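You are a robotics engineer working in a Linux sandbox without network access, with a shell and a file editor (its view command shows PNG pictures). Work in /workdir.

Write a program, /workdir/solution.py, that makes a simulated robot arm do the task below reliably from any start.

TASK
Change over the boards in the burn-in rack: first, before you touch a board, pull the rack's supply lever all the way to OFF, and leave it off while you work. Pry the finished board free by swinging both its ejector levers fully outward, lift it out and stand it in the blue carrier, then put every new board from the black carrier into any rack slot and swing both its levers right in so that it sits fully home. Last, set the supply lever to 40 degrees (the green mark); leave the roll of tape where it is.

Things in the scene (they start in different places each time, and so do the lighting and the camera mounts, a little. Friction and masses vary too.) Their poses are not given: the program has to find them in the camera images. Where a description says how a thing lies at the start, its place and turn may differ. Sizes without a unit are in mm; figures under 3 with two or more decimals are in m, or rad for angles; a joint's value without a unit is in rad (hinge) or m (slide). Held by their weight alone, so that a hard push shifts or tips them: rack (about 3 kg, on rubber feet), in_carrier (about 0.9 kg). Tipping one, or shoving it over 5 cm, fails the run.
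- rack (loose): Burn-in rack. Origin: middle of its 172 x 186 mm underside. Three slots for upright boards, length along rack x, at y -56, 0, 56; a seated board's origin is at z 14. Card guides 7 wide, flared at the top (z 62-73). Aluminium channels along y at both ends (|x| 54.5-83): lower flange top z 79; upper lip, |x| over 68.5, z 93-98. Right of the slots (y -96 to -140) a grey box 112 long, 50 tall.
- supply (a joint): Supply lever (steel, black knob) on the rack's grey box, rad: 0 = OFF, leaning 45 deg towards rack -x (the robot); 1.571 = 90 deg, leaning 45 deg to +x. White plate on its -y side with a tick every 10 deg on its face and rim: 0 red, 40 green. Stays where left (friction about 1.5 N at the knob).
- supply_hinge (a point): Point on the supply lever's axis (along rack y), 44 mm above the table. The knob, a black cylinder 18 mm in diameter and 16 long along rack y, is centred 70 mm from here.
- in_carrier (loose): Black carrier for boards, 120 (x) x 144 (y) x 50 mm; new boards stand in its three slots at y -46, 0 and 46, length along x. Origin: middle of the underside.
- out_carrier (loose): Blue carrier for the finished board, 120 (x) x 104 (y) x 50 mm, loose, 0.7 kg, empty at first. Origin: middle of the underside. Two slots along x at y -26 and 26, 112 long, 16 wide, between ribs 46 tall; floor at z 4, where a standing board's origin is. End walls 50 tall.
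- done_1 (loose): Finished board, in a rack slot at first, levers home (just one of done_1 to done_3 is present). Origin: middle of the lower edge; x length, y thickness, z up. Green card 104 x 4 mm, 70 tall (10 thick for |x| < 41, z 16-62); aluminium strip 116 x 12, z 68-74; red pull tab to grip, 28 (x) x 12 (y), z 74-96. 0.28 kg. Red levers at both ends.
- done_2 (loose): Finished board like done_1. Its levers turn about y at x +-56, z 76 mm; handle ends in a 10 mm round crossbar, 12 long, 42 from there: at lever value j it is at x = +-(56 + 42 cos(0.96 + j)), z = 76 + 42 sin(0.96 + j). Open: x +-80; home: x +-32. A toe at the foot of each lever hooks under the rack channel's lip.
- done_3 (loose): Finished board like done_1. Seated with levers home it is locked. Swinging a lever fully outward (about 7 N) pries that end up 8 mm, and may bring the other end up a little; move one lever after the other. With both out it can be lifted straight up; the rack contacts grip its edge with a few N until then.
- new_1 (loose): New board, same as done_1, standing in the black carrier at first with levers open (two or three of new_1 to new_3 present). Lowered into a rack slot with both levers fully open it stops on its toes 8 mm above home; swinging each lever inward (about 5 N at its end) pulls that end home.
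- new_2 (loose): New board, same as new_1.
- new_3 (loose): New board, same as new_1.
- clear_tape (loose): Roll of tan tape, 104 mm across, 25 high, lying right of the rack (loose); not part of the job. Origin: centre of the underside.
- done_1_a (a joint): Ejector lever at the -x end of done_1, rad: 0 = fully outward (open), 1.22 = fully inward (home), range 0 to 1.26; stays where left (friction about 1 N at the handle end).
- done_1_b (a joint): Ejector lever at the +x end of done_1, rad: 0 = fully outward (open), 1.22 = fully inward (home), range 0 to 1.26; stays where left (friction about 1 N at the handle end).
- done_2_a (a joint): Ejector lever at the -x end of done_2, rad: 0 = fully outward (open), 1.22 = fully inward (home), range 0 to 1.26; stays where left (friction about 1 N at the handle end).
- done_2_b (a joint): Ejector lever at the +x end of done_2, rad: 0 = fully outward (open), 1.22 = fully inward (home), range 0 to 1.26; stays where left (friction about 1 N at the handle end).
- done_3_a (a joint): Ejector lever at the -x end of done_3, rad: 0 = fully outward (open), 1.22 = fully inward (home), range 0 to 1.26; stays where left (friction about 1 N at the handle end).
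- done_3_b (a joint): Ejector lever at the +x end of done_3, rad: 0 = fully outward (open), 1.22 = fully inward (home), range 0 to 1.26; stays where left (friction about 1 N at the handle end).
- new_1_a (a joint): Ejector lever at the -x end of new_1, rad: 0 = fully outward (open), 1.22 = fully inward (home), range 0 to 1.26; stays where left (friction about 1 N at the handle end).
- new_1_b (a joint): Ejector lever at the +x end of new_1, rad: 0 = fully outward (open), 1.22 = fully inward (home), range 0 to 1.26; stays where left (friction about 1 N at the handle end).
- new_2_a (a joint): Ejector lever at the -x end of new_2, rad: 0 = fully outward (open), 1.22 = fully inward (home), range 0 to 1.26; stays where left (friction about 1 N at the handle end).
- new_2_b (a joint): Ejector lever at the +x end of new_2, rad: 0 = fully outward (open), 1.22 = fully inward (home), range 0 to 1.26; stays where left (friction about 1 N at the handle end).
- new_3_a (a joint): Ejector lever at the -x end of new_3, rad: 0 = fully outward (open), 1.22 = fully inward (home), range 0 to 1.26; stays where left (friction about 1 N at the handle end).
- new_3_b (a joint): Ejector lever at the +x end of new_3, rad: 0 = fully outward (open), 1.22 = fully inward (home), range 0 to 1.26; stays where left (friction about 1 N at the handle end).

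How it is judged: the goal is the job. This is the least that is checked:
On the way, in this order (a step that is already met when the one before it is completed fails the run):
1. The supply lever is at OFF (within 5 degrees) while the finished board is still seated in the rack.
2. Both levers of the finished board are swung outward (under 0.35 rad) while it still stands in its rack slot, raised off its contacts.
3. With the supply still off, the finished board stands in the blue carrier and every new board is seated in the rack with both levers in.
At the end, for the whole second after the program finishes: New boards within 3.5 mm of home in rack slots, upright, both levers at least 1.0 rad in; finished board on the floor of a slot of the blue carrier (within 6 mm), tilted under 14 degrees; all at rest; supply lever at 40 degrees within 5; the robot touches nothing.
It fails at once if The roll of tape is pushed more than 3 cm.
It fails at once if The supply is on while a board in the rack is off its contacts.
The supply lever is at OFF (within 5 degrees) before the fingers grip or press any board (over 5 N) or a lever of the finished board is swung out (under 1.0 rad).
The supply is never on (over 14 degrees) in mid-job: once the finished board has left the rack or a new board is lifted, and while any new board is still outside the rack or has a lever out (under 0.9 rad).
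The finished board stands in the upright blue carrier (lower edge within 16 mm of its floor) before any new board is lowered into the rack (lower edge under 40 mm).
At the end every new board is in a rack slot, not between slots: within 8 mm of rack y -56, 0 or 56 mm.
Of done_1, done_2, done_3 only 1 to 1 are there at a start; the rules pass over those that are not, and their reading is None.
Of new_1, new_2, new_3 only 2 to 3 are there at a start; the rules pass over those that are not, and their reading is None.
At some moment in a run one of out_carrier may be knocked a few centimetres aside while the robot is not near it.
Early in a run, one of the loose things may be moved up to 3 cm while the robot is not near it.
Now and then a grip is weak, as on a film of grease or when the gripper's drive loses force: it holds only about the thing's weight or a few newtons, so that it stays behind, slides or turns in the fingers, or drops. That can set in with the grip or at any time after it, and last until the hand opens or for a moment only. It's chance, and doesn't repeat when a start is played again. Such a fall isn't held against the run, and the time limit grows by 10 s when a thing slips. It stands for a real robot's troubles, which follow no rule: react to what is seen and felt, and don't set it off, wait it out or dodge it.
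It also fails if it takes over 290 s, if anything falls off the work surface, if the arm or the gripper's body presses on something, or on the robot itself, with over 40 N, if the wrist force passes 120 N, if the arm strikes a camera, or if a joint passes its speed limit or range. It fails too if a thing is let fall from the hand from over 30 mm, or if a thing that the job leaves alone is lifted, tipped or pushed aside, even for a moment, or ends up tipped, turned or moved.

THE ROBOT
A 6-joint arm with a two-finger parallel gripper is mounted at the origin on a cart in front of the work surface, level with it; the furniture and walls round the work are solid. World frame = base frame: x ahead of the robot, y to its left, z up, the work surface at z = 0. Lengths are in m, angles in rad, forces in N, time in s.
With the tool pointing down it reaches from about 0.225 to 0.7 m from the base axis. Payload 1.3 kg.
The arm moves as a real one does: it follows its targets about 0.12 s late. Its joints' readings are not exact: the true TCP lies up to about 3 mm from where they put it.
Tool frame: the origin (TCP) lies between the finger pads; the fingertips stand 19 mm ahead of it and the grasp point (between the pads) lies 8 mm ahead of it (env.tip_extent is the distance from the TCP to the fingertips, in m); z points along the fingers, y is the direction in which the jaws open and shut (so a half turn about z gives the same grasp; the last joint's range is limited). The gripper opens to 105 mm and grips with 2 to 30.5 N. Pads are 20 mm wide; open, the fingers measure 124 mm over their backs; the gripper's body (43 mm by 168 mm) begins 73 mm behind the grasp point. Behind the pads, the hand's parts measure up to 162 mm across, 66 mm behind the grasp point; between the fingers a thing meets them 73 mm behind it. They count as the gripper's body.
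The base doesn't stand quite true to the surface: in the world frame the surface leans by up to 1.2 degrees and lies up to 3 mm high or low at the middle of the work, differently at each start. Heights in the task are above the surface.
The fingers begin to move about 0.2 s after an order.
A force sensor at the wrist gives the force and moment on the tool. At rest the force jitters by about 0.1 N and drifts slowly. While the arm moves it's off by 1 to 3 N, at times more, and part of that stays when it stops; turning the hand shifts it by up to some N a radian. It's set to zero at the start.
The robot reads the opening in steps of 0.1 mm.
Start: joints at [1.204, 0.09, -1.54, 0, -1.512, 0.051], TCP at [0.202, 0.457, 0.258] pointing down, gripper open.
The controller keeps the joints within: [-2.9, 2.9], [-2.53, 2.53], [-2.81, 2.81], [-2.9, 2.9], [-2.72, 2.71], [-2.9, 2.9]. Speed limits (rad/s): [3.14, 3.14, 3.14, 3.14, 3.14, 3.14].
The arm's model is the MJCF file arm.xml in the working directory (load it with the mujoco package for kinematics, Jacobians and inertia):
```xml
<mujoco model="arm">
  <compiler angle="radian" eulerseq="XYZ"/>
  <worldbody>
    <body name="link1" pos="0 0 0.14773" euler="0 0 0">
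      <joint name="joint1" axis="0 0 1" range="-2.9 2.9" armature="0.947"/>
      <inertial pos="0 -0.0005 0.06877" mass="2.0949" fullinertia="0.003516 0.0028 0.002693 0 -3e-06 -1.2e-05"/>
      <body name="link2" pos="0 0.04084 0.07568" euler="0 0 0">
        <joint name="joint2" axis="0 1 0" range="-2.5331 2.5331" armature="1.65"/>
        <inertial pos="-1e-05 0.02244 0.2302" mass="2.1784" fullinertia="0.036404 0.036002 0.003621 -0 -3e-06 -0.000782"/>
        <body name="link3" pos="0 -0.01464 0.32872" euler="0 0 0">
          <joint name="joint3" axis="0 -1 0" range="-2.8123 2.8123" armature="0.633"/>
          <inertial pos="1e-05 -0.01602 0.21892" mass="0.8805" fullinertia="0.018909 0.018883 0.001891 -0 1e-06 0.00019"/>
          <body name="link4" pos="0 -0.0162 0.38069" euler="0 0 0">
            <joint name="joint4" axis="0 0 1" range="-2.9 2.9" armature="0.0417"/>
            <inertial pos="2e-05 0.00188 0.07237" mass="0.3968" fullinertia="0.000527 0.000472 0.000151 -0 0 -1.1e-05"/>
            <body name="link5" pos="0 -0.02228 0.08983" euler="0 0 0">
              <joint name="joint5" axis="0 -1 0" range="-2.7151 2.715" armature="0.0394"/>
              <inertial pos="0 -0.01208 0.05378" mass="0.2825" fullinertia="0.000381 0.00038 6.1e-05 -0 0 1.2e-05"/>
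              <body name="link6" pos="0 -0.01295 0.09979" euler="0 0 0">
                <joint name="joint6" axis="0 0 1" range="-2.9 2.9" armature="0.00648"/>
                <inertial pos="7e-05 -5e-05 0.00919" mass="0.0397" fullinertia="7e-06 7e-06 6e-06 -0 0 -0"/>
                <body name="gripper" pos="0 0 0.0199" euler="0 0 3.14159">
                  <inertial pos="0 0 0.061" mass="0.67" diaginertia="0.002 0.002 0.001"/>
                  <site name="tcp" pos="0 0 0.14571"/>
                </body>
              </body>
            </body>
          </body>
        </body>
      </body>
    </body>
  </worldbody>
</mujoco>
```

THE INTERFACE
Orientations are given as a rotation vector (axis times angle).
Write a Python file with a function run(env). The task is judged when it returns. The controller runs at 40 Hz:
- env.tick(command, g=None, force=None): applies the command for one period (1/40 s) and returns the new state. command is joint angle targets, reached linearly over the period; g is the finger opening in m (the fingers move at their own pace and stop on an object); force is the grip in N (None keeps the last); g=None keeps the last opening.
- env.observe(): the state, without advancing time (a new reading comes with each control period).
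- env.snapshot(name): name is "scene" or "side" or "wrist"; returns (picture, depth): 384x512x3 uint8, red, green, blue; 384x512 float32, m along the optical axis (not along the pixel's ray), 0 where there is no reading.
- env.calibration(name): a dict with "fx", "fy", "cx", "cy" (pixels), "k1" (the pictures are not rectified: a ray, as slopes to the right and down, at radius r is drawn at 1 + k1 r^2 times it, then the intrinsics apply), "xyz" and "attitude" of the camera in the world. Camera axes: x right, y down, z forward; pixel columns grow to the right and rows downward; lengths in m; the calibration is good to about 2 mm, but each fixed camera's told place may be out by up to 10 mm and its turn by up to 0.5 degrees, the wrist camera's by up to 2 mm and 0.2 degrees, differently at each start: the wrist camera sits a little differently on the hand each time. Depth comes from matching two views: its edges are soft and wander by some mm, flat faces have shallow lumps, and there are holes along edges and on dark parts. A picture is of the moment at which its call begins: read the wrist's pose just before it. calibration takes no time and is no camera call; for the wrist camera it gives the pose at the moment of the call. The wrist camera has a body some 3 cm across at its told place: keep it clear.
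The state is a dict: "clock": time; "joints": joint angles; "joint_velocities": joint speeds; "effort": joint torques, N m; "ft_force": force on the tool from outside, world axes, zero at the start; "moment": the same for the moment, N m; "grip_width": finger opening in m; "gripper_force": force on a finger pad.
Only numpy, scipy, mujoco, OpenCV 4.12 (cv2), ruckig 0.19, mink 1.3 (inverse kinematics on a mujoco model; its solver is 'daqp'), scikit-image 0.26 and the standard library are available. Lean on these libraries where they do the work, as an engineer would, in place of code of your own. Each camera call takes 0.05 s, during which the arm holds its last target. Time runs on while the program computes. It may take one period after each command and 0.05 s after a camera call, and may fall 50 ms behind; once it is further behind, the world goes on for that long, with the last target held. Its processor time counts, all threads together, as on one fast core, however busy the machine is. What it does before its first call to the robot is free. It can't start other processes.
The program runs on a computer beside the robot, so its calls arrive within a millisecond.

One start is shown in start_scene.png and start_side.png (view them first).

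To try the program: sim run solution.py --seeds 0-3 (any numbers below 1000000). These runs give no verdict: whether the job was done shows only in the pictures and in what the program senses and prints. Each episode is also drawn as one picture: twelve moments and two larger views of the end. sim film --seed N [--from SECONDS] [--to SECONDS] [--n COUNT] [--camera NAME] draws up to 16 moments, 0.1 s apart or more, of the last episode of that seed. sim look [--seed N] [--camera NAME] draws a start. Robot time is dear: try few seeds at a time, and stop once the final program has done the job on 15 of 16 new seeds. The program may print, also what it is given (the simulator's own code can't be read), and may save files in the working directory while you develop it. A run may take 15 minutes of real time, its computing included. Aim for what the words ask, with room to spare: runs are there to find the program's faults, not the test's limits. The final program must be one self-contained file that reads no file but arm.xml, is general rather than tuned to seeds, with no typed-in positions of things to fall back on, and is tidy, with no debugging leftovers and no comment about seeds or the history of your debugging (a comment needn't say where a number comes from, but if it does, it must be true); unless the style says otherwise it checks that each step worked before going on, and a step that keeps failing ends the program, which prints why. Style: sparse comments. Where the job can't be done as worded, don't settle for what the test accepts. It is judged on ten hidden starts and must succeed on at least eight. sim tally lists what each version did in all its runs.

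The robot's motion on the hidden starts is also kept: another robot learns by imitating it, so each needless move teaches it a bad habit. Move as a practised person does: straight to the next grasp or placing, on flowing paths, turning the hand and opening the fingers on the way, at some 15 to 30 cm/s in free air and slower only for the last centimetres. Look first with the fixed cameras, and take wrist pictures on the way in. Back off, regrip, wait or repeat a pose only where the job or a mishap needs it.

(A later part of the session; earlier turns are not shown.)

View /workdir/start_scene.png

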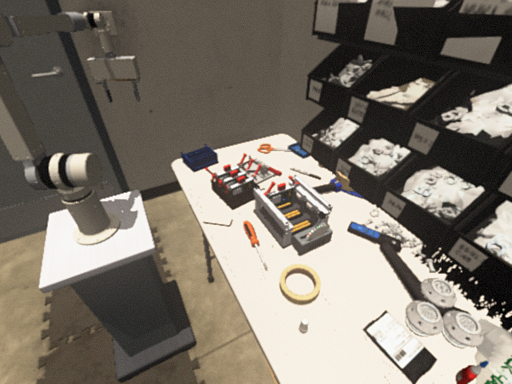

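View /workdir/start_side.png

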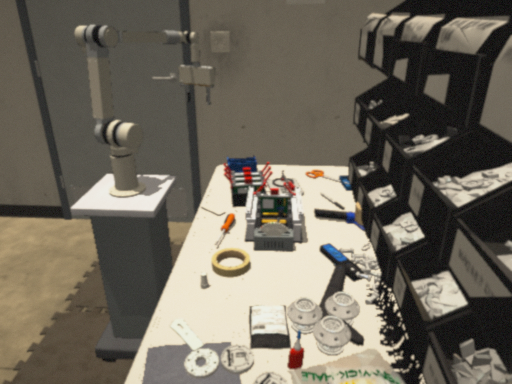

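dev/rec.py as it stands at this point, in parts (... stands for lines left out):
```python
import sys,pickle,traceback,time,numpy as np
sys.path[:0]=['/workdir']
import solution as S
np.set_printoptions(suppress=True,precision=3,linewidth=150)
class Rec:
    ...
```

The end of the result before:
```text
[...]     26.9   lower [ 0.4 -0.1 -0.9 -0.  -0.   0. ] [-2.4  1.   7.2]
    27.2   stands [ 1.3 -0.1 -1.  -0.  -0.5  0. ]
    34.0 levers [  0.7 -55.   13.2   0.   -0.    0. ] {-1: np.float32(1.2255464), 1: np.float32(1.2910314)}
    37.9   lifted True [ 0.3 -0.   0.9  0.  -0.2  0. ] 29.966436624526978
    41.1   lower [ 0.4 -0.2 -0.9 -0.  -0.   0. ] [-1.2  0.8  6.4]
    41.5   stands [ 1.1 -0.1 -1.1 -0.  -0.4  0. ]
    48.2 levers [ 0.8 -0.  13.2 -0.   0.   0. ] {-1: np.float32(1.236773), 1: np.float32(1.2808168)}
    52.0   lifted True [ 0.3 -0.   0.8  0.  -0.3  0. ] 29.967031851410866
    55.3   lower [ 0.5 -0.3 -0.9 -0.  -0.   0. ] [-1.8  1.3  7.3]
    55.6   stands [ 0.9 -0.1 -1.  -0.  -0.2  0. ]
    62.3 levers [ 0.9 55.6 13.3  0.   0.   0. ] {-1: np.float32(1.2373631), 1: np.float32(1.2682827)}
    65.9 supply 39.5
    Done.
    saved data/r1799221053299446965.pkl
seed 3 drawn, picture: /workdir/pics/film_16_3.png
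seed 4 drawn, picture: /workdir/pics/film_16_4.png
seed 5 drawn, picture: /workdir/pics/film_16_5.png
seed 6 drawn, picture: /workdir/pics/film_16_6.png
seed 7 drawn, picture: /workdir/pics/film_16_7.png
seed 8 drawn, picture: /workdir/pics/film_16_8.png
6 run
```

```bash
cd /workdir; cat > dev/t3.py <<'E'
import sys; sys.path[:0]=['dev','.']
from t2 import *
import io,contextlib
for f in sorted(glob.glob('data/r*'))[3:]:
    V,log=load(f);sc=[v for v in V if v.name=='scene'][0];W=[v for v in V if v.name=='wrist']
    r,k,b=S.survey(sc);T=S.find_table(W[2]);rack=S.find_rack(W[2],T@r,9)
    x,y,z=S.View.points(view(*pickle.load(open(f,'rb'))[0][0][1:4]),W[0].hand).T
    e=(abs(y)>.055)&(abs(y)<.061)&(abs(x-.009)<.004)&(abs(z-.02)<.025)
    ns=[];red=[]
    for v in W[2:]:
        if abs(S.within(rack,v.hand)[1,3])<.13: ns.append(sum(S.find_screw(v,rack,s) is not None for s in S.SCREWS))
        m=cv2.erode(v.red.astype(np.uint8),np.ones((5,5)))>0
        if m.any(): c=v.picture[m].astype(float);red.append(np.c_[c[:,0]/np.maximum(c[:,1:].max(1),1),c[:,0]])
    red=np.vstack(red)
    v=W[1];m=cv2.erode(v.blue.astype(np.uint8),np.ones((5,5)))>0;c=v.picture[m].astype(float)+.1
    v=W[-1];p=v.picture.astype(int);g=(p[...,1]>1.25*p[...,0])&(p[...,1]>1.15*p[...,2])
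    rk=S.find_rack(v,rack,3);rk=rack if rk is None else rk
    vv,uu=np.nonzero(g);q=np.array([v.onto(rk,(a,b),.092) for a,b in zip(uu,vv)]).reshape(-1,3);q=q[(abs(q[:,1]+.135)<.004)&(abs(q[:,0])<.03)]
    print(f[-8:],'finger',round(np.median(x[e])*1e3,1),'screws',''.join(map(str,ns)),'red',np.percentile(red[:,0],(1,50)),np.percentile(red[:,1],(1,99)),'blue',np.percentile(c[:,2]/c[:,0],(1,50)),np.percentile(c[:,2]/c[:,1],(1,50)),np.percentile(c[:,2]-c[:,0],(1,50)),'green deg',np.round(45+np.degrees(np.arcsin(q[:,0].mean()/.048)),1) if len(q) else None, np.round(np.degrees(S.supply_angle(v,rk)),1))
E
python dev/t3.py
cat > dev/grab3.py <<'E'
import pickle,time
def run(env):
    c=env.calibration('scene');pickle.dump((c,*env.snapshot('scene')),open(f'data/s{time.time_ns()}.pkl','wb'))
E
sim run dev/grab3.py --seeds 9-38 | tail -1
cat > dev/t4.py <<'E'
import sys; sys.path[:0]=['dev','.']
from t2 import *
ims=[]
for f in sorted(glob.glob('data/s*')):
    v=view(*pickle.load(open(f,'rb')));T=S.find_table(v);im=cv2.resize(v.picture,None,fx=2,fy=2,interpolation=cv2.INTER_CUBIC)
    for F,(a,b,z),c in zip(S.survey(v),((.083,.093,.098),(.06,.072,.05),(.04,.04,.046)),((0,255,0),(255,255,0),(0,255,255))):
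        cv2.polylines(im,[(v.pixels(T@F,np.array([(a,b,z),(a,-b,z),(-a,-b,z),(-a,b,z)]))*2+.5).astype(np.int32)],True,c,1)
    ims.append(im[250:520,330:690])
save('pics/t.png',np.vstack([np.hstack(ims[i:i+5]) for i in range(0,30,5)]))
E
python dev/t4.py
```

View /workdir/pics/t.png

```text
3912.pkl finger 8.0 screws 44444413342422131 red [2.1 3.2] [ 68. 228.] blue [1.6 1.9] [1.4 1.5] [44. 62.] green deg 39.6 40.8
5694.pkl finger 7.4 screws 4444342433131 red [2.1 3.6] [ 65. 225.] blue [2.  2.8] [1.5 1.7] [24. 62.] green deg 38.4 39.5
0324.pkl finger 8.3 screws 4433242442131 red [2.8 3.9] [ 61.1 196. ] blue [2.  2.6] [1.5 1.7] [24. 37.] green deg 39.4 40.5
4959.pkl finger 9.1 screws 4433242443131 red [2.3 3.2] [ 66. 207.] blue [1.6 2.3] [1.3 1.6] [24. 78.] green deg 37.2 39.0
1823.pkl finger 9.1 screws 34334413242443131 red [2.1 3.7] [ 63. 225.] blue [2.  2.4] [1.5 1.6] [32. 76.] green deg 40.6 40.8
2935.pkl finger 10.1 screws 44334413242443131 red [2.7 3.8] [ 63. 226.] blue [2.  2.5] [1.5 1.6] [24. 36.] green deg 39.8 40.5
9618.pkl finger 8.7 screws 3443242443131 red [2.1 3.8] [ 52. 228.] blue [2.1 2.4] [1.5 1.6] [26. 63.] green deg 38.8 40.2
6965.pkl finger 8.4 screws 44334413242443131 red [2.4 3.9] [ 60. 219.] blue [2.  2.4] [1.4 1.6] [30. 77.] green deg 39.9 40.2
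30 run
```

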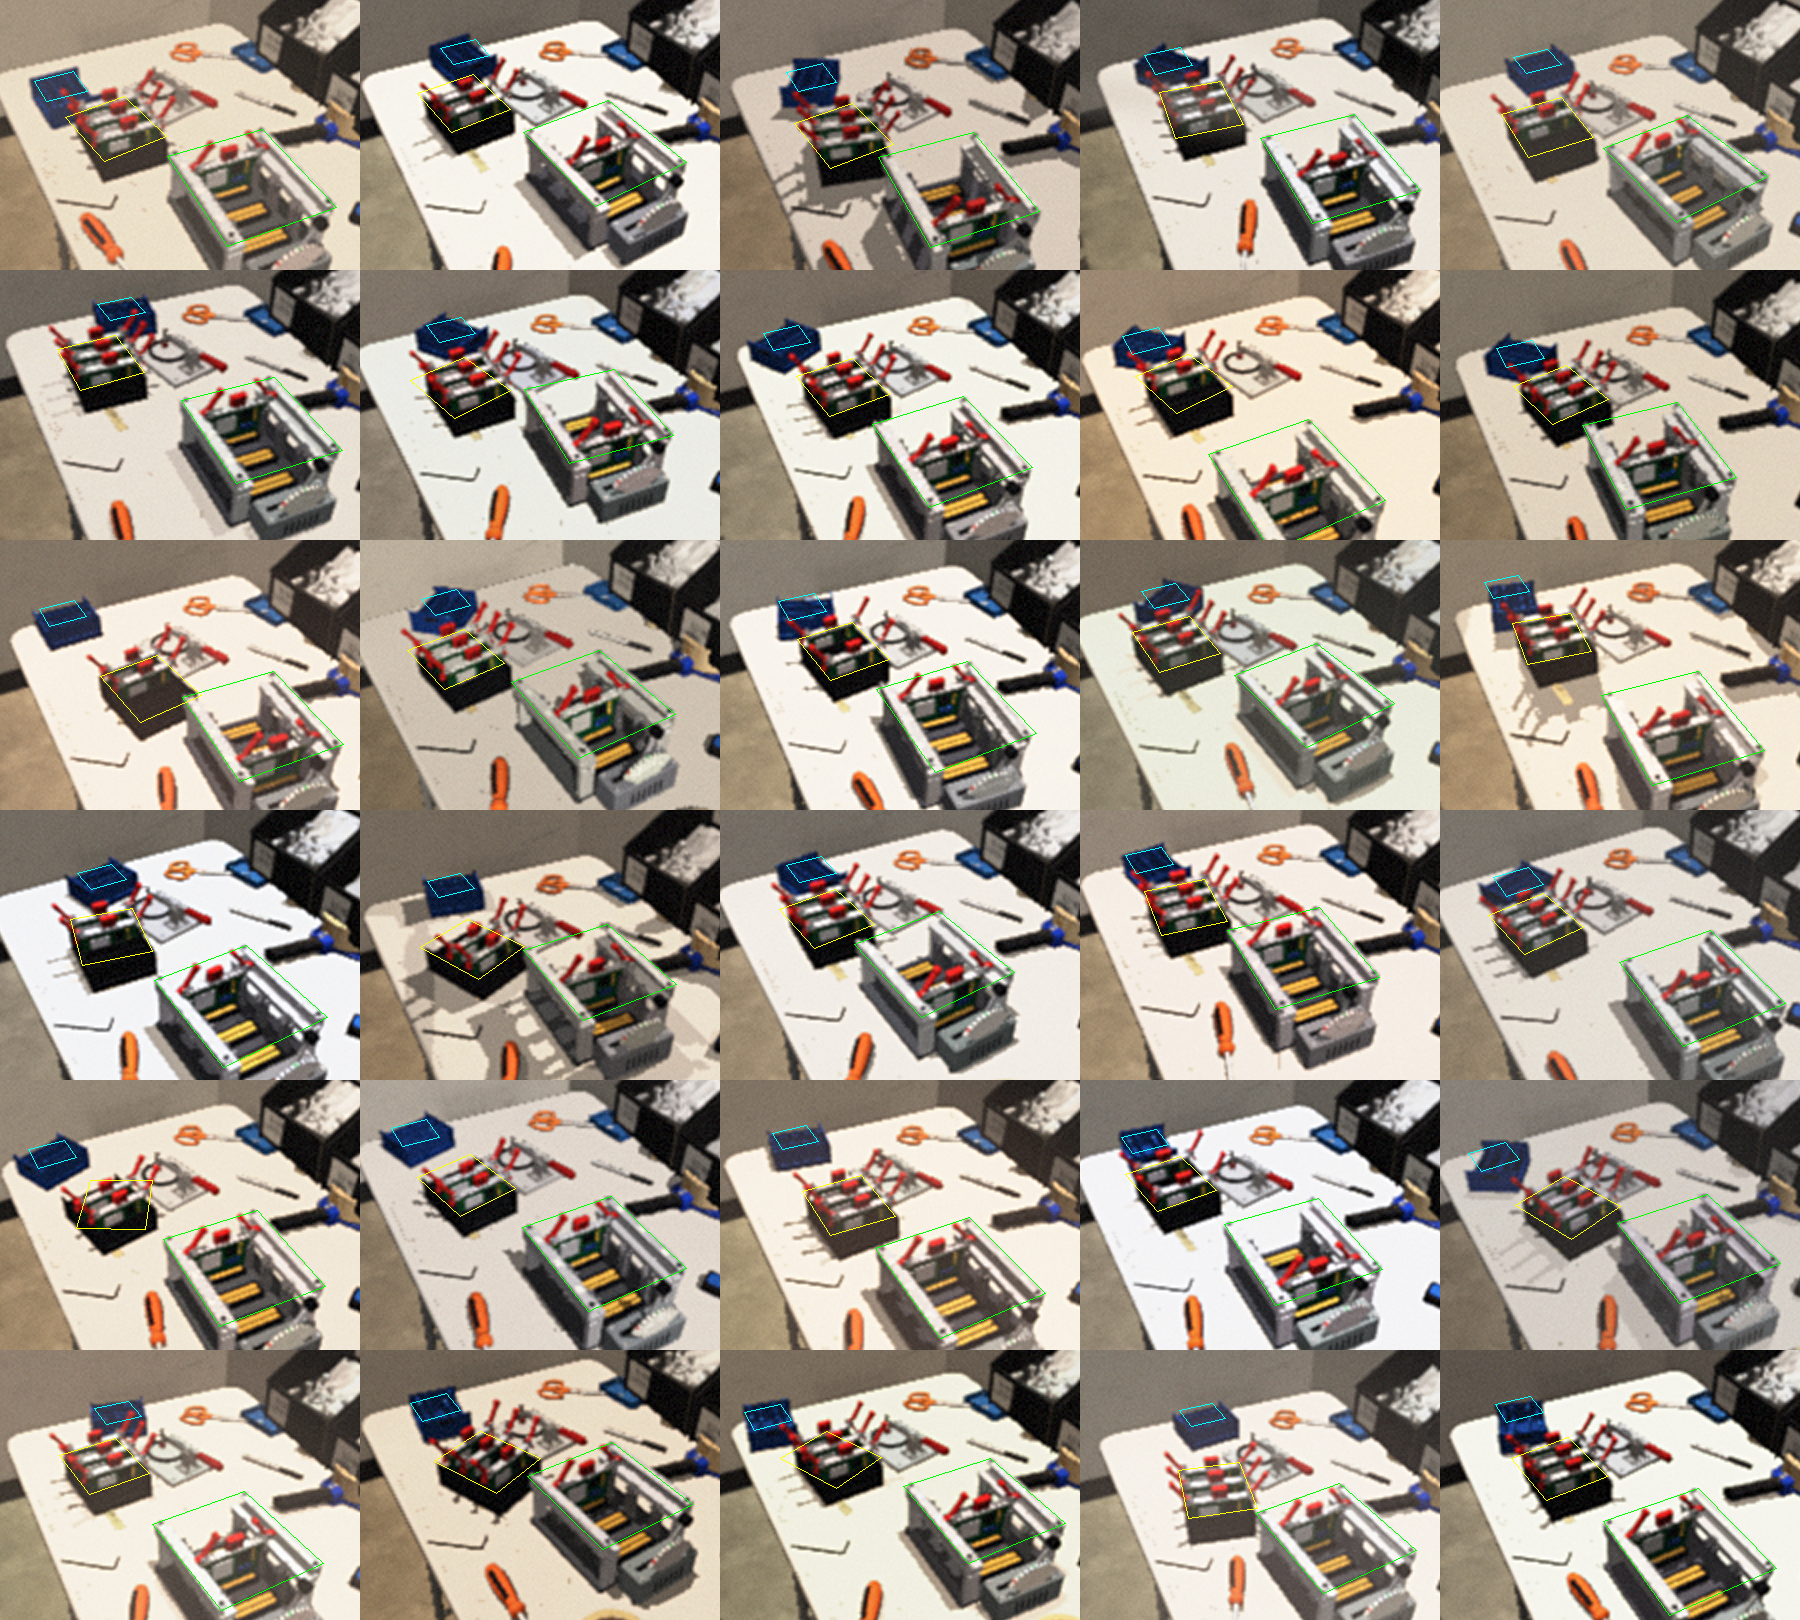

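```bash
cd /workdir; cp solution.py dev/v_second.py; cat > dev/edit5.py <<'E'
s=open('solution.py').read()
def rep(a,b):
    global s
    assert s.count(a)==1,(a,s.count(a))
    s=s.replace(a,b)
rep('''    print("    blue support", support, len(p))
''','')
rep('''    fit = guess @ fit
    return fit if fit[0, 0] > -0.25 else fit @ flat(yaw=np.pi)
''','''    return guess @ fit
''')
rep('(r > 2.0 * g) & (r > 2.0 * b) & (r > 35)','(r > 1.8 * g) & (r > 1.8 * b) & (r > 35)')
rep('(b > 1.5 * r) & (b > 1.15 * g)','(b > 1.35 * r) & (b > 1.15 * g)')
rep('IN_SHAPE, turns(30, 6)','IN_SHAPE, turns(18, 6)')
rep('yaws = turns(45, 1.5)','yaws = turns(66, 1.5)')
rep('def find_rack(view, guess, turn):','def find_rack(view, guess):');rep('turns(turn, 1.5)','turns(9, 1.5)')
rep('> 0.1 * DT:','> 1.15 * NEAR * DT:')
rep('''    seen = [np.median(x[edges]) - FINGER_HALF, np.mean([np.median(y[pads & (y * s > 0)]) for s in (-1, 1)]), 0]
''','''    parts = x[edges], y[pads & (y < 0)], y[pads & (y > 0)]
    if min(map(len, parts)) < 30:
        return np.eye(4)
    edge, right, left = map(np.median, parts)
    seen = edge - FINGER_HALF, (right + left) / 2, 0
''')
rep('''        hand, view = self.hand(), camera.look()
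        self.advance(1)
        view.hand = hand
        return view
''','''        view = camera.look(self.hand())
        self.advance(1)
        return view
''')
rep('''    def look(self):
        c = self.env.calibration(self.name)
        return View(self, frame(c["xyz"], c["attitude"]) @ self.correction, *self.env.snapshot(self.name))
''','''    def look(self, hand=None):
        c = self.env.calibration(self.name)
        place = frame(c["xyz"], c["attitude"]) @ self.correction
        return View(self, place, hand, *self.env.snapshot(self.name))
''')
rep('''    def __init__(self, camera, place, picture, depth):
        self.camera, self.place, self.picture = camera, place, picture
''','''    def __init__(self, camera, place, hand, picture, depth):
        self.camera, self.place, self.hand = camera, place, hand
''')
rep('''def yaw_of(f):''','''def covers(f, half_x, half_y, points):
    return np.all(abs(carry(np.linalg.inv(f), points)[..., :2]) < (half_x, half_y), axis=-1)


def yaw_of(f):''')
rep('''    def without(p, f, half_x, half_y):
        q = carry(np.linalg.inv(f), p)
        return p[(abs(q[:, 0]) > half_x) | (abs(q[:, 1]) > half_y)]

''','')
rep('''    rest = without(reachable(~view.blue, 0.035, 0.12), rack @ flat(y=-0.025), 0.11, 0.14)
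    black = match(without(rest, blue, 0.065, 0.06), IN_SHAPE''','''    p = reachable(~view.blue, 0.035, 0.12)
    taken = covers(rack @ flat(y=-0.025), 0.11, 0.14, p) | covers(blue, 0.065, 0.06, p)
    black = match(p[~taken], IN_SHAPE''')
rep('''FRICTION_LAG = np.array([0.6, 3.5, 2.6, 0.0, 1.0, 0.0]) * 0.001''','''FRICTION_LAG = np.array([0.6, 3.5, 2.6, 0.0, 1.0, 0.0]) * 1e-3  # rad, fed forward per joint''')
rep('''CARRY_Z, OVER_LEVERS = 142 * MM, 150 * MM''','''CARRY_Z = 142 * MM  # lower edge of a carried board
OVER_LEVERS = 150 * MM  # fingertips''')
rep('''    def follow(self, blend, until=None):''','''    def follow(self, blend, until=None):''')
rep('''Board = namedtuple("Board", "frame levers")''','''# levers: the angle at each end (-1, +1) of the board, None where hidden.
Board = namedtuple("Board", "frame levers")''')
rep('''"""Frame and lever angles (None where hidden) of the upright board with this tab."""''','''"""The upright board that has this tab."""''')
s=s[:s.index('class Job:')]+'''class Job:
    def __init__(self, env):
        self.arm = Arm(env)
        self.wrist = Camera(env, "wrist")
        self.wrist.correction = hand_eye_correction(self.look(), self.arm.width())
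        self.rack, self.black, self.blue = survey(Camera(env, "scene").look())
        self.held = None  # the board's frame relative to the hand

    def run(self):
        angle, slot = self.find_work()
        self.locate_rack(self.set_supply(angle, 0.0, slot))
        self.unload(slot)
        self.load()
        self.set_supply(0.0, SUPPLY_ON, KNOB_Y)
        self.arm.wait(0.15)

    def look(self):
        return self.arm.look(self.wrist)

    def tip_place(self, f):
        return carry(np.linalg.inv(f), self.arm.goal()[:3]) - (0, 0, TIP)

    def rise(self, f, z=OVER_LEVERS, blend=0.015):
        x, y, now = self.tip_place(f)
        self.arm.go(tips(f, x, y, max(z, now)), FAST, blend)

    def pressed(self):
        return self.arm.force()[2] > 10

    # Finding things

    def locate_rack(self, view):
        rack = find_rack(view, self.rack)
        if rack is not None:
            self.rack = rack
        return rack is not None

    def locate_blue(self, view):
        blue = find_out_carrier(view, self.blue)
        if blue is not None:
            self.blue = blue
        return blue is not None

    def find_work(self):
        """Approach the rack; returns the supply's angle and the finished board's slot."""
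        arm = self.arm
        arm.jaws = 0.0
        above = tips(self.rack, -0.02, -0.08, 0.19)
        arm.go(above, FAST, np.linalg.norm(above[:2] - self.blue[:2, 3]) + 0.04)
        view = self.look()  # the scene camera cannot tell how the blue carrier is turned
        blue = find_out_carrier(view, find_table(view) @ self.blue)
        if blue is not None:
            self.blue = flat(*blue[:2, 3], yaw=yaw_of(blue))
        arm.follow(2 * MM)
        view = self.look()
        table = find_table(view)
        self.rack, self.black, self.blue = (table @ f for f in (self.rack, self.black, self.blue))
        for attempt in range(TRIES):
            if attempt:
                arm.go(tips(self.rack, -0.02 - 0.01 * attempt, -0.08, 0.19 + 0.02 * attempt), FAST)
                view = self.look()
            if self.locate_rack(view):
                angle, tabs = supply_angle(view, self.rack), find_tabs(view, self.rack, 0.01, 0.07)
                if angle is not None and tabs:
                    return angle, min(RACK_SLOTS, key=lambda y: abs(y - tabs[0][1]))
        raise Failure("cannot make out the rack, its supply lever and the finished board")

    def board_in(self, view, slot):
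        for board in find_boards(view, self.rack @ flat(y=slot), 0.012, 0.012):
            return Board(self.rack @ flat(*within(self.rack, board.frame)[:3, 3]), board.levers)
        return None

    def inspect(self, slot, x=-0.035):
        """The board in a rack slot, with both its levers seen."""
        for attempt in range(TRIES):
            self.arm.go(tips(self.rack, x - 0.01 * attempt, slot, 0.16 + 0.02 * attempt), FAST, 2 * MM)
            board = self.board_in(self.look(), slot)
            if board and None not in board.levers.values():
                return board
            self.arm.jaws = JAWS_OPEN
        raise Failure("the board and its levers are not to be seen in the rack slot")

    def new_boards(self, expected):
        """The boards in the black carrier, the one nearest the rack first."""
        self.arm.jaws = JAWS_OPEN
        for attempt in range(TRIES):
            self.arm.go(tips(self.black, -0.03 - 0.015 * attempt, 0, 0.165 + 0.03 * attempt), FAST, 2 * MM)
            boards = [b for b in find_boards(self.look(), self.black, 0.06, 0.115)
                      if not covers(self.blue, 0.06, 0.052, b.frame[:3, 3])
                      and not covers(self.rack, 0.086, 0.093, b.frame[:3, 3])]
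            if boards:
                middle = min(boards, key=lambda b: np.linalg.norm(within(self.black, b.frame)[:2, 3]))
                boards = [b for b in boards if covers(middle.frame, 0.02, 0.11, b.frame[:3, 3])]
            if len(boards) >= expected:
                return sorted(boards, key=lambda b: np.linalg.norm(within(self.rack, b.frame)[:2, 3]))
        raise Failure("a new board stands neither in the black carrier nor in the rack")

    def look_for_fallen(self, f):
        print("The board left the fingers: looking where it is.")
        self.release()
        self.rise(f)
        x, y, _ = self.tip_place(f)
        self.arm.go(tips(f, x - 0.035, y, 0.19), FAST)
        return self.look()

    # Levers are pushed with the side of the shut fingers. These climb a little faster than
    # the handle while it leans towards them, or their friction would lock it.

    def push(self, path, side, creep, limit):
        """Come down beside the path's start, follow it, creep on along rack x, and lift off."""
        arm, rack = self.arm, self.rack
        x, y, z = path[0] - (side * 6 * MM, 0, 0)
        arm.jaws = 0.0
        arm.go(tips(rack, x, y, OVER_LEVERS), FAST, 0.012)
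        arm.tare()

        def blocked():
            return -side * arm.force() @ rack[:3, 0] > limit

        if (arm.go(tips(rack, x, y, z), NEAR, 2 * MM, self.pressed)
                and arm.go([tips(rack, *p) for p in path], PUSH, 3 * MM, blocked)
                and arm.go(tips(rack, *path[-1] + (side * creep, 0, 0)), CREEP, until=blocked)):
            arm.wait(0.1)
        arm.go(tips(rack, *self.tip_place(rack) + (-side * 7 * MM, 0, 2 * MM)), NEAR, 4 * MM)
        self.rise(rack, blend=0.012)

    def swing_supply(self, start, goal):
        side = np.sign(goal - start)
        angles = np.linspace(start, goal - side * min(0.05, abs(goal - start)), 12)
        x, z = knob(angles)
        depth = np.interp(side * (angles - np.pi / 4), (-0.8, 0, 0.8), (16 * MM, 6 * MM, 3.5 * MM))
        path = np.c_[x - side * (KNOB_R + FINGER_HALF), np.full(12, KNOB_Y + MM), z - depth]
        against_stop = 1.5 * MM if goal == 0 else 0.0
        self.push(path, side, side * (knob(goal)[0] - x[-1]) + against_stop, 10)

    def set_supply(self, angle, goal, next_y):
        """Swing the supply lever to goal; returns the view that confirms it from rack y = next_y."""
        for attempt in range(TRIES):
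            if angle is not None:
                self.swing_supply(angle, goal)
            self.arm.go(tips(self.rack, -0.03 - 0.01 * attempt, next_y, 0.155 + 0.01 * attempt), FAST, 3 * MM)
            view = self.look()
            angle = supply_angle(view, self.rack)
            if angle is not None and abs(angle - goal) < np.radians(2.5):
                return view
        raise Failure(f"the supply lever is not seen at {np.degrees(goal):.0f} degrees")

    def swing_lever(self, slot, end, start, opening, lowest):
        side = end if opening else -end
        angles = np.linspace(start, 0.12 if opening else LEVER_HOME - 0.12, 14)
        x, z = crossbar(angles)
        z = z + np.interp(angles, (0.1, 0.7) if opening else (0.4, 1.15), (RAISED_Z, HOME_Z))
        lean = (angles - LEVER_HOME / 2) * (-1 if opening else 1)
        z = np.maximum(z - np.interp(lean, (-0.6, 0, 0.6), (10 * MM, 5.5 * MM, 4.5 * MM)), lowest)
        self.push(np.c_[end * x - side * (BAR_R + FINGER_HALF), np.full(14, slot), z], side, 5.5 * MM, 18)

    def set_levers(self, slot, goal, board=None):
        """Swing a racked board's levers to goal, one after the other; returns the board as seen."""
        opening = goal == 0
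        levers = board.levers if board else dict.fromkeys((1, -1), LEVER_HOME - goal)
        for attempt in range(TRIES + 1):
            ends = [end for end in (1, -1) if abs(levers[end] - goal) > 0.13]
            if not ends:
                return board
            if attempt == TRIES:
                break
            for end in ends:
                seated = end == ends[0] and min(levers.values()) > 1.1
                over_tab = (HOME_Z if seated else RAISED_Z) + TAB_TOP + 2.5 * MM
                self.swing_lever(slot, end, np.clip(levers[end], 0, LEVER_HOME), opening, over_tab * opening)
            self.arm.jaws = JAWS_OPEN if opening else 0.0
            board = self.inspect(slot, -0.035 if opening else -0.05)
            levers = board.levers
        raise Failure(f"a board's levers will not swing {'out' if opening else 'in'}")

    # Handling a board

    def holding(self):
        return 8 * MM < self.arm.width() < 16 * MM

    def held_at(self, f, z):
        """Hand pose that has the held board upright at height z of frame f."""
        return as_pose(f @ flat(z=z) @ np.linalg.inv(self.held))

    def grip(self):
        self.arm.jaws = 0.0
        self.arm.wait(0.8, until=lambda: self.arm.width() < 13 * MM)
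        self.arm.wait(0.075)
        return self.holding()

    def release(self):
        self.arm.jaws = JAWS_OPEN
        self.arm.wait(0.8, until=lambda: self.arm.width() > 20 * MM)

    def reach(self, f):
        """Bring the open fingers down around the tab of the board at f."""
        arm = self.arm
        arm.jaws = JAWS_OPEN
        self.held = flat(z=-TIP - GRIP_Z)
        arm.go(tips(f, 0, 0, TAB_TOP + 0.012), FAST, 0.012)
        arm.tare()
        return arm.go(tips(f, 0, 0, GRIP_Z), NEAR, until=self.pressed)

    def lift(self, f):
        """Take the board at f up to carrying height. If the grip fails, leave it in its slot."""
        arm = self.arm

        def trouble():
            return not self.holding() or arm.state["gripper_force"] < GRIP_FORCE / 2 or arm.force()[2] < -20

        if self.reach(f) and self.grip():
            arm.tare()
            free = (arm.go(self.held_at(f, 0.016), PUSH, 6 * MM, trouble)
                    and arm.go(self.held_at(f, CARRY_Z - within(self.rack, f)[2, 3]), FAST, 0.05, trouble))
            if self.holding():
                view = self.look()
                held = board_at_hand(view)
                if held is not None:
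                    slip, self.held = as_pose(within(self.held, held)), held
                    if free and np.linalg.norm(slip[:3]) < 8 * MM and abs(slip[4]) < 0.1:
                        return True
                height = within(f, view.hand @ self.held)[2, 3]
                if height > 4 * MM:
                    arm.go(self.held_at(f, min(height, 0.07)), NEAR, 5 * MM)
                    self.lower(f)
        print("The grip did not hold the board: letting go to take it again.")
        self.release()
        self.rise(f, OVER_LEVERS - within(self.rack, f)[2, 3])
        return False

    def lower(self, f):
        """Set the held board down on f; False if it is stopped well above it."""
        arm = self.arm
        arm.tare()

        def stopped():
            return self.pressed() or not self.holding()

        if arm.go(self.held_at(f, 4 * MM), PUSH, 3 * MM, stopped):
            arm.go(self.held_at(f, -2.5 * MM), CREEP, until=stopped)
        return within(f, arm.hand() @ self.held)[2, 3] < 0.012

    def stand(self, f):
        """Let go of the board at f, and press it down again if it stands high or aslant."""
        for _ in range(TRIES):
            self.release()
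            view = self.look()
            held = board_at_hand(view, 8 * MM)
            if held is None:
                return False
            error = as_pose(within(f, view.hand @ held))
            if error[2] + abs(error[4]) * PIVOT_X < 2.5 * MM:
                return True
            print("The board stands high: pressing it down.")
            self.held = held
            if not self.grip():
                return False
            self.lower(f)
        raise Failure("the board will not go right down in its slot")

    def deliver(self, locate, place, mouth):
        """Stand the held board at place(), whose slot begins mouth above it; False if it is lost."""
        arm = self.arm

        def lost():
            return not self.holding()

        def aim(blend, *heights):
            if not all(arm.go(self.held_at(place(), z), FAST, 0.05, lost) for z in heights):
                return False
            arm.follow(blend)
            view = self.look()
            held = board_at_hand(view)
            if held is not None:
                self.held = held
            return locate(view)

        for _ in range(TRIES):
            high = CARRY_Z - within(self.rack, place())[2, 3]
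            seen = aim(0.05, high)
            seen = not lost() and (aim(0.012, high, mouth + 0.025) or seen)
            if seen and arm.go(self.held_at(place(), mouth + 0.008), PUSH, 8 * MM, lost) and self.lower(place()):
                return self.stand(place())
            if lost():
                return False
            print("The board did not enter its slot: aiming again.")
        raise Failure("the board will not go into its slot")

    # The change-over

    def unload(self, slot):
        board = self.set_levers(slot, 0.0)
        for _ in range(TRIES):
            if self.lift(board.frame):
                y = np.copysign(OUT_SLOT_Y, -within(self.blue, self.black)[1, 3])
                done = self.deliver(self.locate_blue, lambda: self.blue @ flat(0, y, FLOOR_Z), WALL_Z - FLOOR_Z)
                if not done:
                    tabs = find_tabs(self.look_for_fallen(self.blue), self.blue @ flat(y=y), 0.015, 0.02)
                    done = any(abs(tab[2] - FLOOR_Z - TAB_TOP) < 5 * MM for tab in tabs)
                if done:
                    self.rise(self.blue, blend=0.03)
                    return
            board = self.set_levers(slot, 0.0, self.inspect(slot))
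        raise Failure("cannot get the finished board out")

    def seat(self, slot):
        place = self.rack @ flat(0, slot, RAISED_Z)
        for _ in range(TRIES):
            self.rise(self.rack, 0.14, 0.02)
            board = self.set_levers(slot, LEVER_HOME)
            if within(self.rack, board.frame)[2, 3] < HOME_Z + 2 * MM:
                return
            print("The levers did not pull the board home: pressing it down and closing them again.")
            if self.reach(self.set_levers(slot, 0.0, board).frame) and self.grip():
                self.lower(place)
            self.stand(place)
        raise Failure("a new board will not sit home")

    def insert(self, slot, free):
        """Stand the held board in the rack; returns the slot that it ends up in, if any."""
        if self.deliver(self.locate_rack, lambda: self.rack @ flat(0, slot, RAISED_Z), FLANGE_Z - RAISED_Z):
            return slot
        view = self.look_for_fallen(self.rack)
        for slot in free:
            board = self.board_in(view, slot)
            if board and self.reach(board.frame) and self.stand(self.rack @ flat(0, slot, RAISED_Z)):
                return slot
        self.rise(self.rack)
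        return None

    def load(self):
        free, waiting, misses = list(RACK_SLOTS), 2, 0
        while waiting:
            boards = self.new_boards(waiting)
            waiting, slot = len(boards), None
            if waiting > len(free):
                raise Failure("more new boards than free slots")
            if self.lift(boards[0].frame):
                slot = self.insert(free[-waiting], free)
            if slot is None:
                misses += 1
                if misses > TRIES:
                    raise Failure("cannot get a new board into the rack")
            else:
                self.seat(slot)
                free.remove(slot)
                waiting -= 1
                boards.pop(0)
            if boards:
                self.black = boards[0].frame @ flat(z=-FLOOR_Z)


def run(env):
    cv2.setNumThreads(1)
    try:
        Job(env).run()
        print("Done: boards changed over, supply at 40 degrees.")
    except Failure as why:
        print("Stopped:", why)
'''
open('solution.py','w').write(s)
E
python dev/edit5.py
cat > dev/hooks.py <<'E'
import numpy as np
def install(S):
    P=lambda f:(S.as_pose(f)*([1000]*3+[57.3]*3)).round(1)
    J=S.Job;clock=[0]
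    def wrap(name,show):
        f=getattr(J,name)
        def g(self,*a,**k):
            r=f(self,*a,**k);print('%.1f'%self.arm.state['clock'],name,show(self,r,*a));return r
        setattr(J,name,g)
    wrap('inspect',lambda s,r,*a:(P(S.within(s.rack,r.frame))[:3],{k:round(float(v),2) for k,v in r.levers.items()}))
    wrap('set_supply',lambda s,r,*a:np.degrees(S.supply_angle(r,s.rack)).round(1))
    wrap('new_boards',lambda s,r,*a:[P(S.within(s.black,b.frame))[[0,1,5]].tolist() for b in r])
    wrap('lower',lambda s,r,f:(r,P(S.within(f,s.arm.hand()@s.held))))
    wrap('stand',lambda s,r,*a:r)
E
sed -i 's/^import solution as S/import solution as S\nsys.path.append("\/workdir\/dev");import hooks;hooks.install(S)/' dev/rec.py
sim run dev/rec.py --seeds 9-12
```

```text
seed 9: ran (53.23 s)
  peaks (forces smoothed over 0.04 s; joint_speed as a share of its limit): {'wrist_N': 11.63, 'joint_speed': 0.57}
  printed:
    7.9 set_supply -0.2
    13.6 inspect (array([-1.5, -2.2, 21.2]), {-1: 0.02, 1: 0.05})
    19.6 lower (np.True_, array([-0.3,  1.1,  0.3,  0.1,  0. , -0. ]))
    19.9 stand True
    21.9 new_boards [[9.8, -63.9, -0.8], [10.9, -18.5, -1.5]]
    27.4 lower (np.True_, array([ 0.5, -0.4, -0.9, -0. , -0.1,  0. ]))
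    27.7 stand True
    34.4 inspect (array([ 1.9,  0.1, 13.3]), {-1: 1.22, 1: 1.24})
    35.8 new_boards [[-0.8, -0.7, 0.8]]
    41.1 lower (np.True_, array([ 0.4, -0.3, -1. , -0. , -0. ,  0. ]))
    41.4 stand True
    48.0 inspect (array([-0.9, 55.7, 13.3]), {-1: 1.24, 1: 1.27})
    51.7 set_supply 40.2
    Done: boards changed over, supply at 40 degrees.
    saved data/r1799221485718451706.pkl
seed 10: ran (67.52 s, 0.14 s of it while the program computed)
  peaks (forces smoothed over 0.04 s; joint_speed as a share of its limit): {'wrist_N': 12.13, 'joint_speed': 0.62}
  printed:
    8.3 set_supply -0.2
    14.0 inspect (array([-1.8, 54.8, 21. ]), {-1: 0.03, 1: 0.07})
    19.8 lower (np.True_, array([ 0.6, -0.3, -1.7, -0.1, -0.1, -0. ]))
    20.1 stand True
    21.9 new_boards [[10.2, -59.7, 4.2], [7.3, -14.8, 4.5], [4.8, 30.4, 4.0]]
    27.6 lower (np.True_, array([ 0.3, -0.2, -1. , -0. , -0. ,  0. ]))
    27.9 stand True
    34.5 inspect (array([  2. , -54.7,  13.4]), {-1: 1.22, 1: 1.26})
    36.0 new_boards [[-0.3, -0.9, -0.4], [1.1, 44.8, -0.0]]
    41.5 lower (np.True_, array([ 0.3, -0.3, -1. , -0. , -0. , -0. ]))
    41.8 stand True
    48.4 inspect (array([ 2. ,  0.4, 13.3]), {-1: 1.22, 1: 1.26})
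    49.8 new_boards [[0.2, 0.6, -0.1]]
    55.3 lower (np.True_, array([ 0.4, -0.4, -1.1, -0. , -0. ,  0. ]))
    55.6 stand True
    62.2 inspect (array([ 0.5, 55.9, 13.2]), {-1: 1.26, 1: 1.24})
    65.8 set_supply 40.2
    Done: boards changed over, supply at 40 degrees.
    saved data/r1799221481923085920.pkl
seed 11: ran (69.73 s, 0.06 s of it while the program computed)
  peaks (forces smoothed over 0.04 s; joint_speed as a share of its limit): {'wrist_N': 10.88, 'joint_speed': 0.34}
  printed:
    numpy/_core/fromnumeric.py:3860: RuntimeWarning: Mean of empty slice.
      return _methods._mean(a, axis=axis, dtype=dtype,
    numpy/_core/_methods.py:136: RuntimeWarning: invalid value encountered in divide
      ret = um.true_divide(
    7.8 set_supply -0.5
    13.5 inspect (array([ -1.5, -58.9,  21.3]), {-1: 0.03, 1: 0.04})
    19.6 lower (np.True_, array([ 0.5, -0.3,  1.9, -0. , -0. ,  0. ]))
    19.9 stand True
    21.6 new_boards [[4.4, -51.3, -6.6], [10.7, -6.5, -7.0], [13.8, 38.5, -6.0]]
    The grip did not hold the board: letting go to take it again.
    24.8 new_boards [[-0.1, -1.2, -0.1], [0.7, 44.5, 0.0], [-1.7, 90.2, -0.2]]
    30.2 lower (np.True_, array([ 0.7, -0.1, -0.4, -0. , -0.1,  0. ]))
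    30.5 stand True
    37.1 inspect (array([  0.3, -56.7,  13.3]), {-1: 1.25, 1: 1.26})
    38.5 new_boards [[0.4, 0.6, 0.2], [-1.2, 45.8, 0.0]]
    43.9 lower (np.True_, array([ 0.5, -0.4, -0.7, -0. , -0.1, -0. ]))
    44.2 stand True
    50.9 inspect (array([ 2.3, -1.3, 13.4]), {-1: 1.23, 1: 1.25})
    52.2 new_boards [[0.3, 0.3, -0.2]]
    57.6 lower (np.True_, array([ 1. , -0.1, -0.4, -0. , -0.1,  0. ]))
    57.9 stand True
    64.5 inspect (array([ 0.7, 54.9, 13.4]), {-1: 1.25, 1: 1.26})
    68.1 set_supply 39.2
    Done: boards changed over, supply at 40 degrees.
    saved data/r1799221515560242061.pkl
seed 12: ran (68.15 s)
  peaks (forces smoothed over 0.04 s; joint_speed as a share of its limit): {'wrist_N': 11.58, 'joint_speed': 0.56}
  printed:
    8.2 set_supply 0.0
    13.9 inspect (array([-2. , -1.7, 21.3]), {-1: 0.04, 1: 0.03})
    20.2 lower (np.True_, array([-0.5,  1.1,  0.2,  0.1, -0. ,  0.1]))
    20.6 stand True
    22.3 new_boards [[1.3, -54.3, -2.0], [3.3, -8.9, -3.0], [5.9, 36.5, -1.9]]
    28.0 lower (np.True_, array([ 0.8, -0.3, -0.2, -0. , -0.1,  0. ]))
    28.3 stand True
    34.9 inspect (array([  1.8, -56.5,  13.6]), {-1: 1.22, 1: 1.27})
    36.5 new_boards [[-0.1, -0.4, 0.8], [-0.1, 45.5, -0.0]]
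    42.0 lower (np.True_, array([ 0.8, -0.4, -0.3, -0. , -0.1, -0. ]))
    42.4 stand True
    49.0 inspect (array([ 0.1, -0.6, 13.4]), {-1: 1.25, 1: 1.26})
    50.5 new_boards [[0.2, 0.1, 0.8]]
    56.0 lower (np.True_, array([ 0.9, -0.4, -0.3, -0.1, -0.1,  0. ]))
    56.4 stand True
    63.0 inspect (array([-0.8, 55.6, 13.4]), {-1: 1.25, 1: 1.25})
    66.6 set_supply 40.0
    Done: boards changed over, supply at 40 degrees.
    saved data/r1799221487330574721.pkl
seed 9 drawn, picture: /workdir/pics/film_50_9.png
seed 10 drawn, picture: /workdir/pics/film_50_10.png
seed 11 drawn, picture: /workdir/pics/film_50_11.png
seed 12 drawn, picture: /workdir/pics/film_50_12.png
4 run
```

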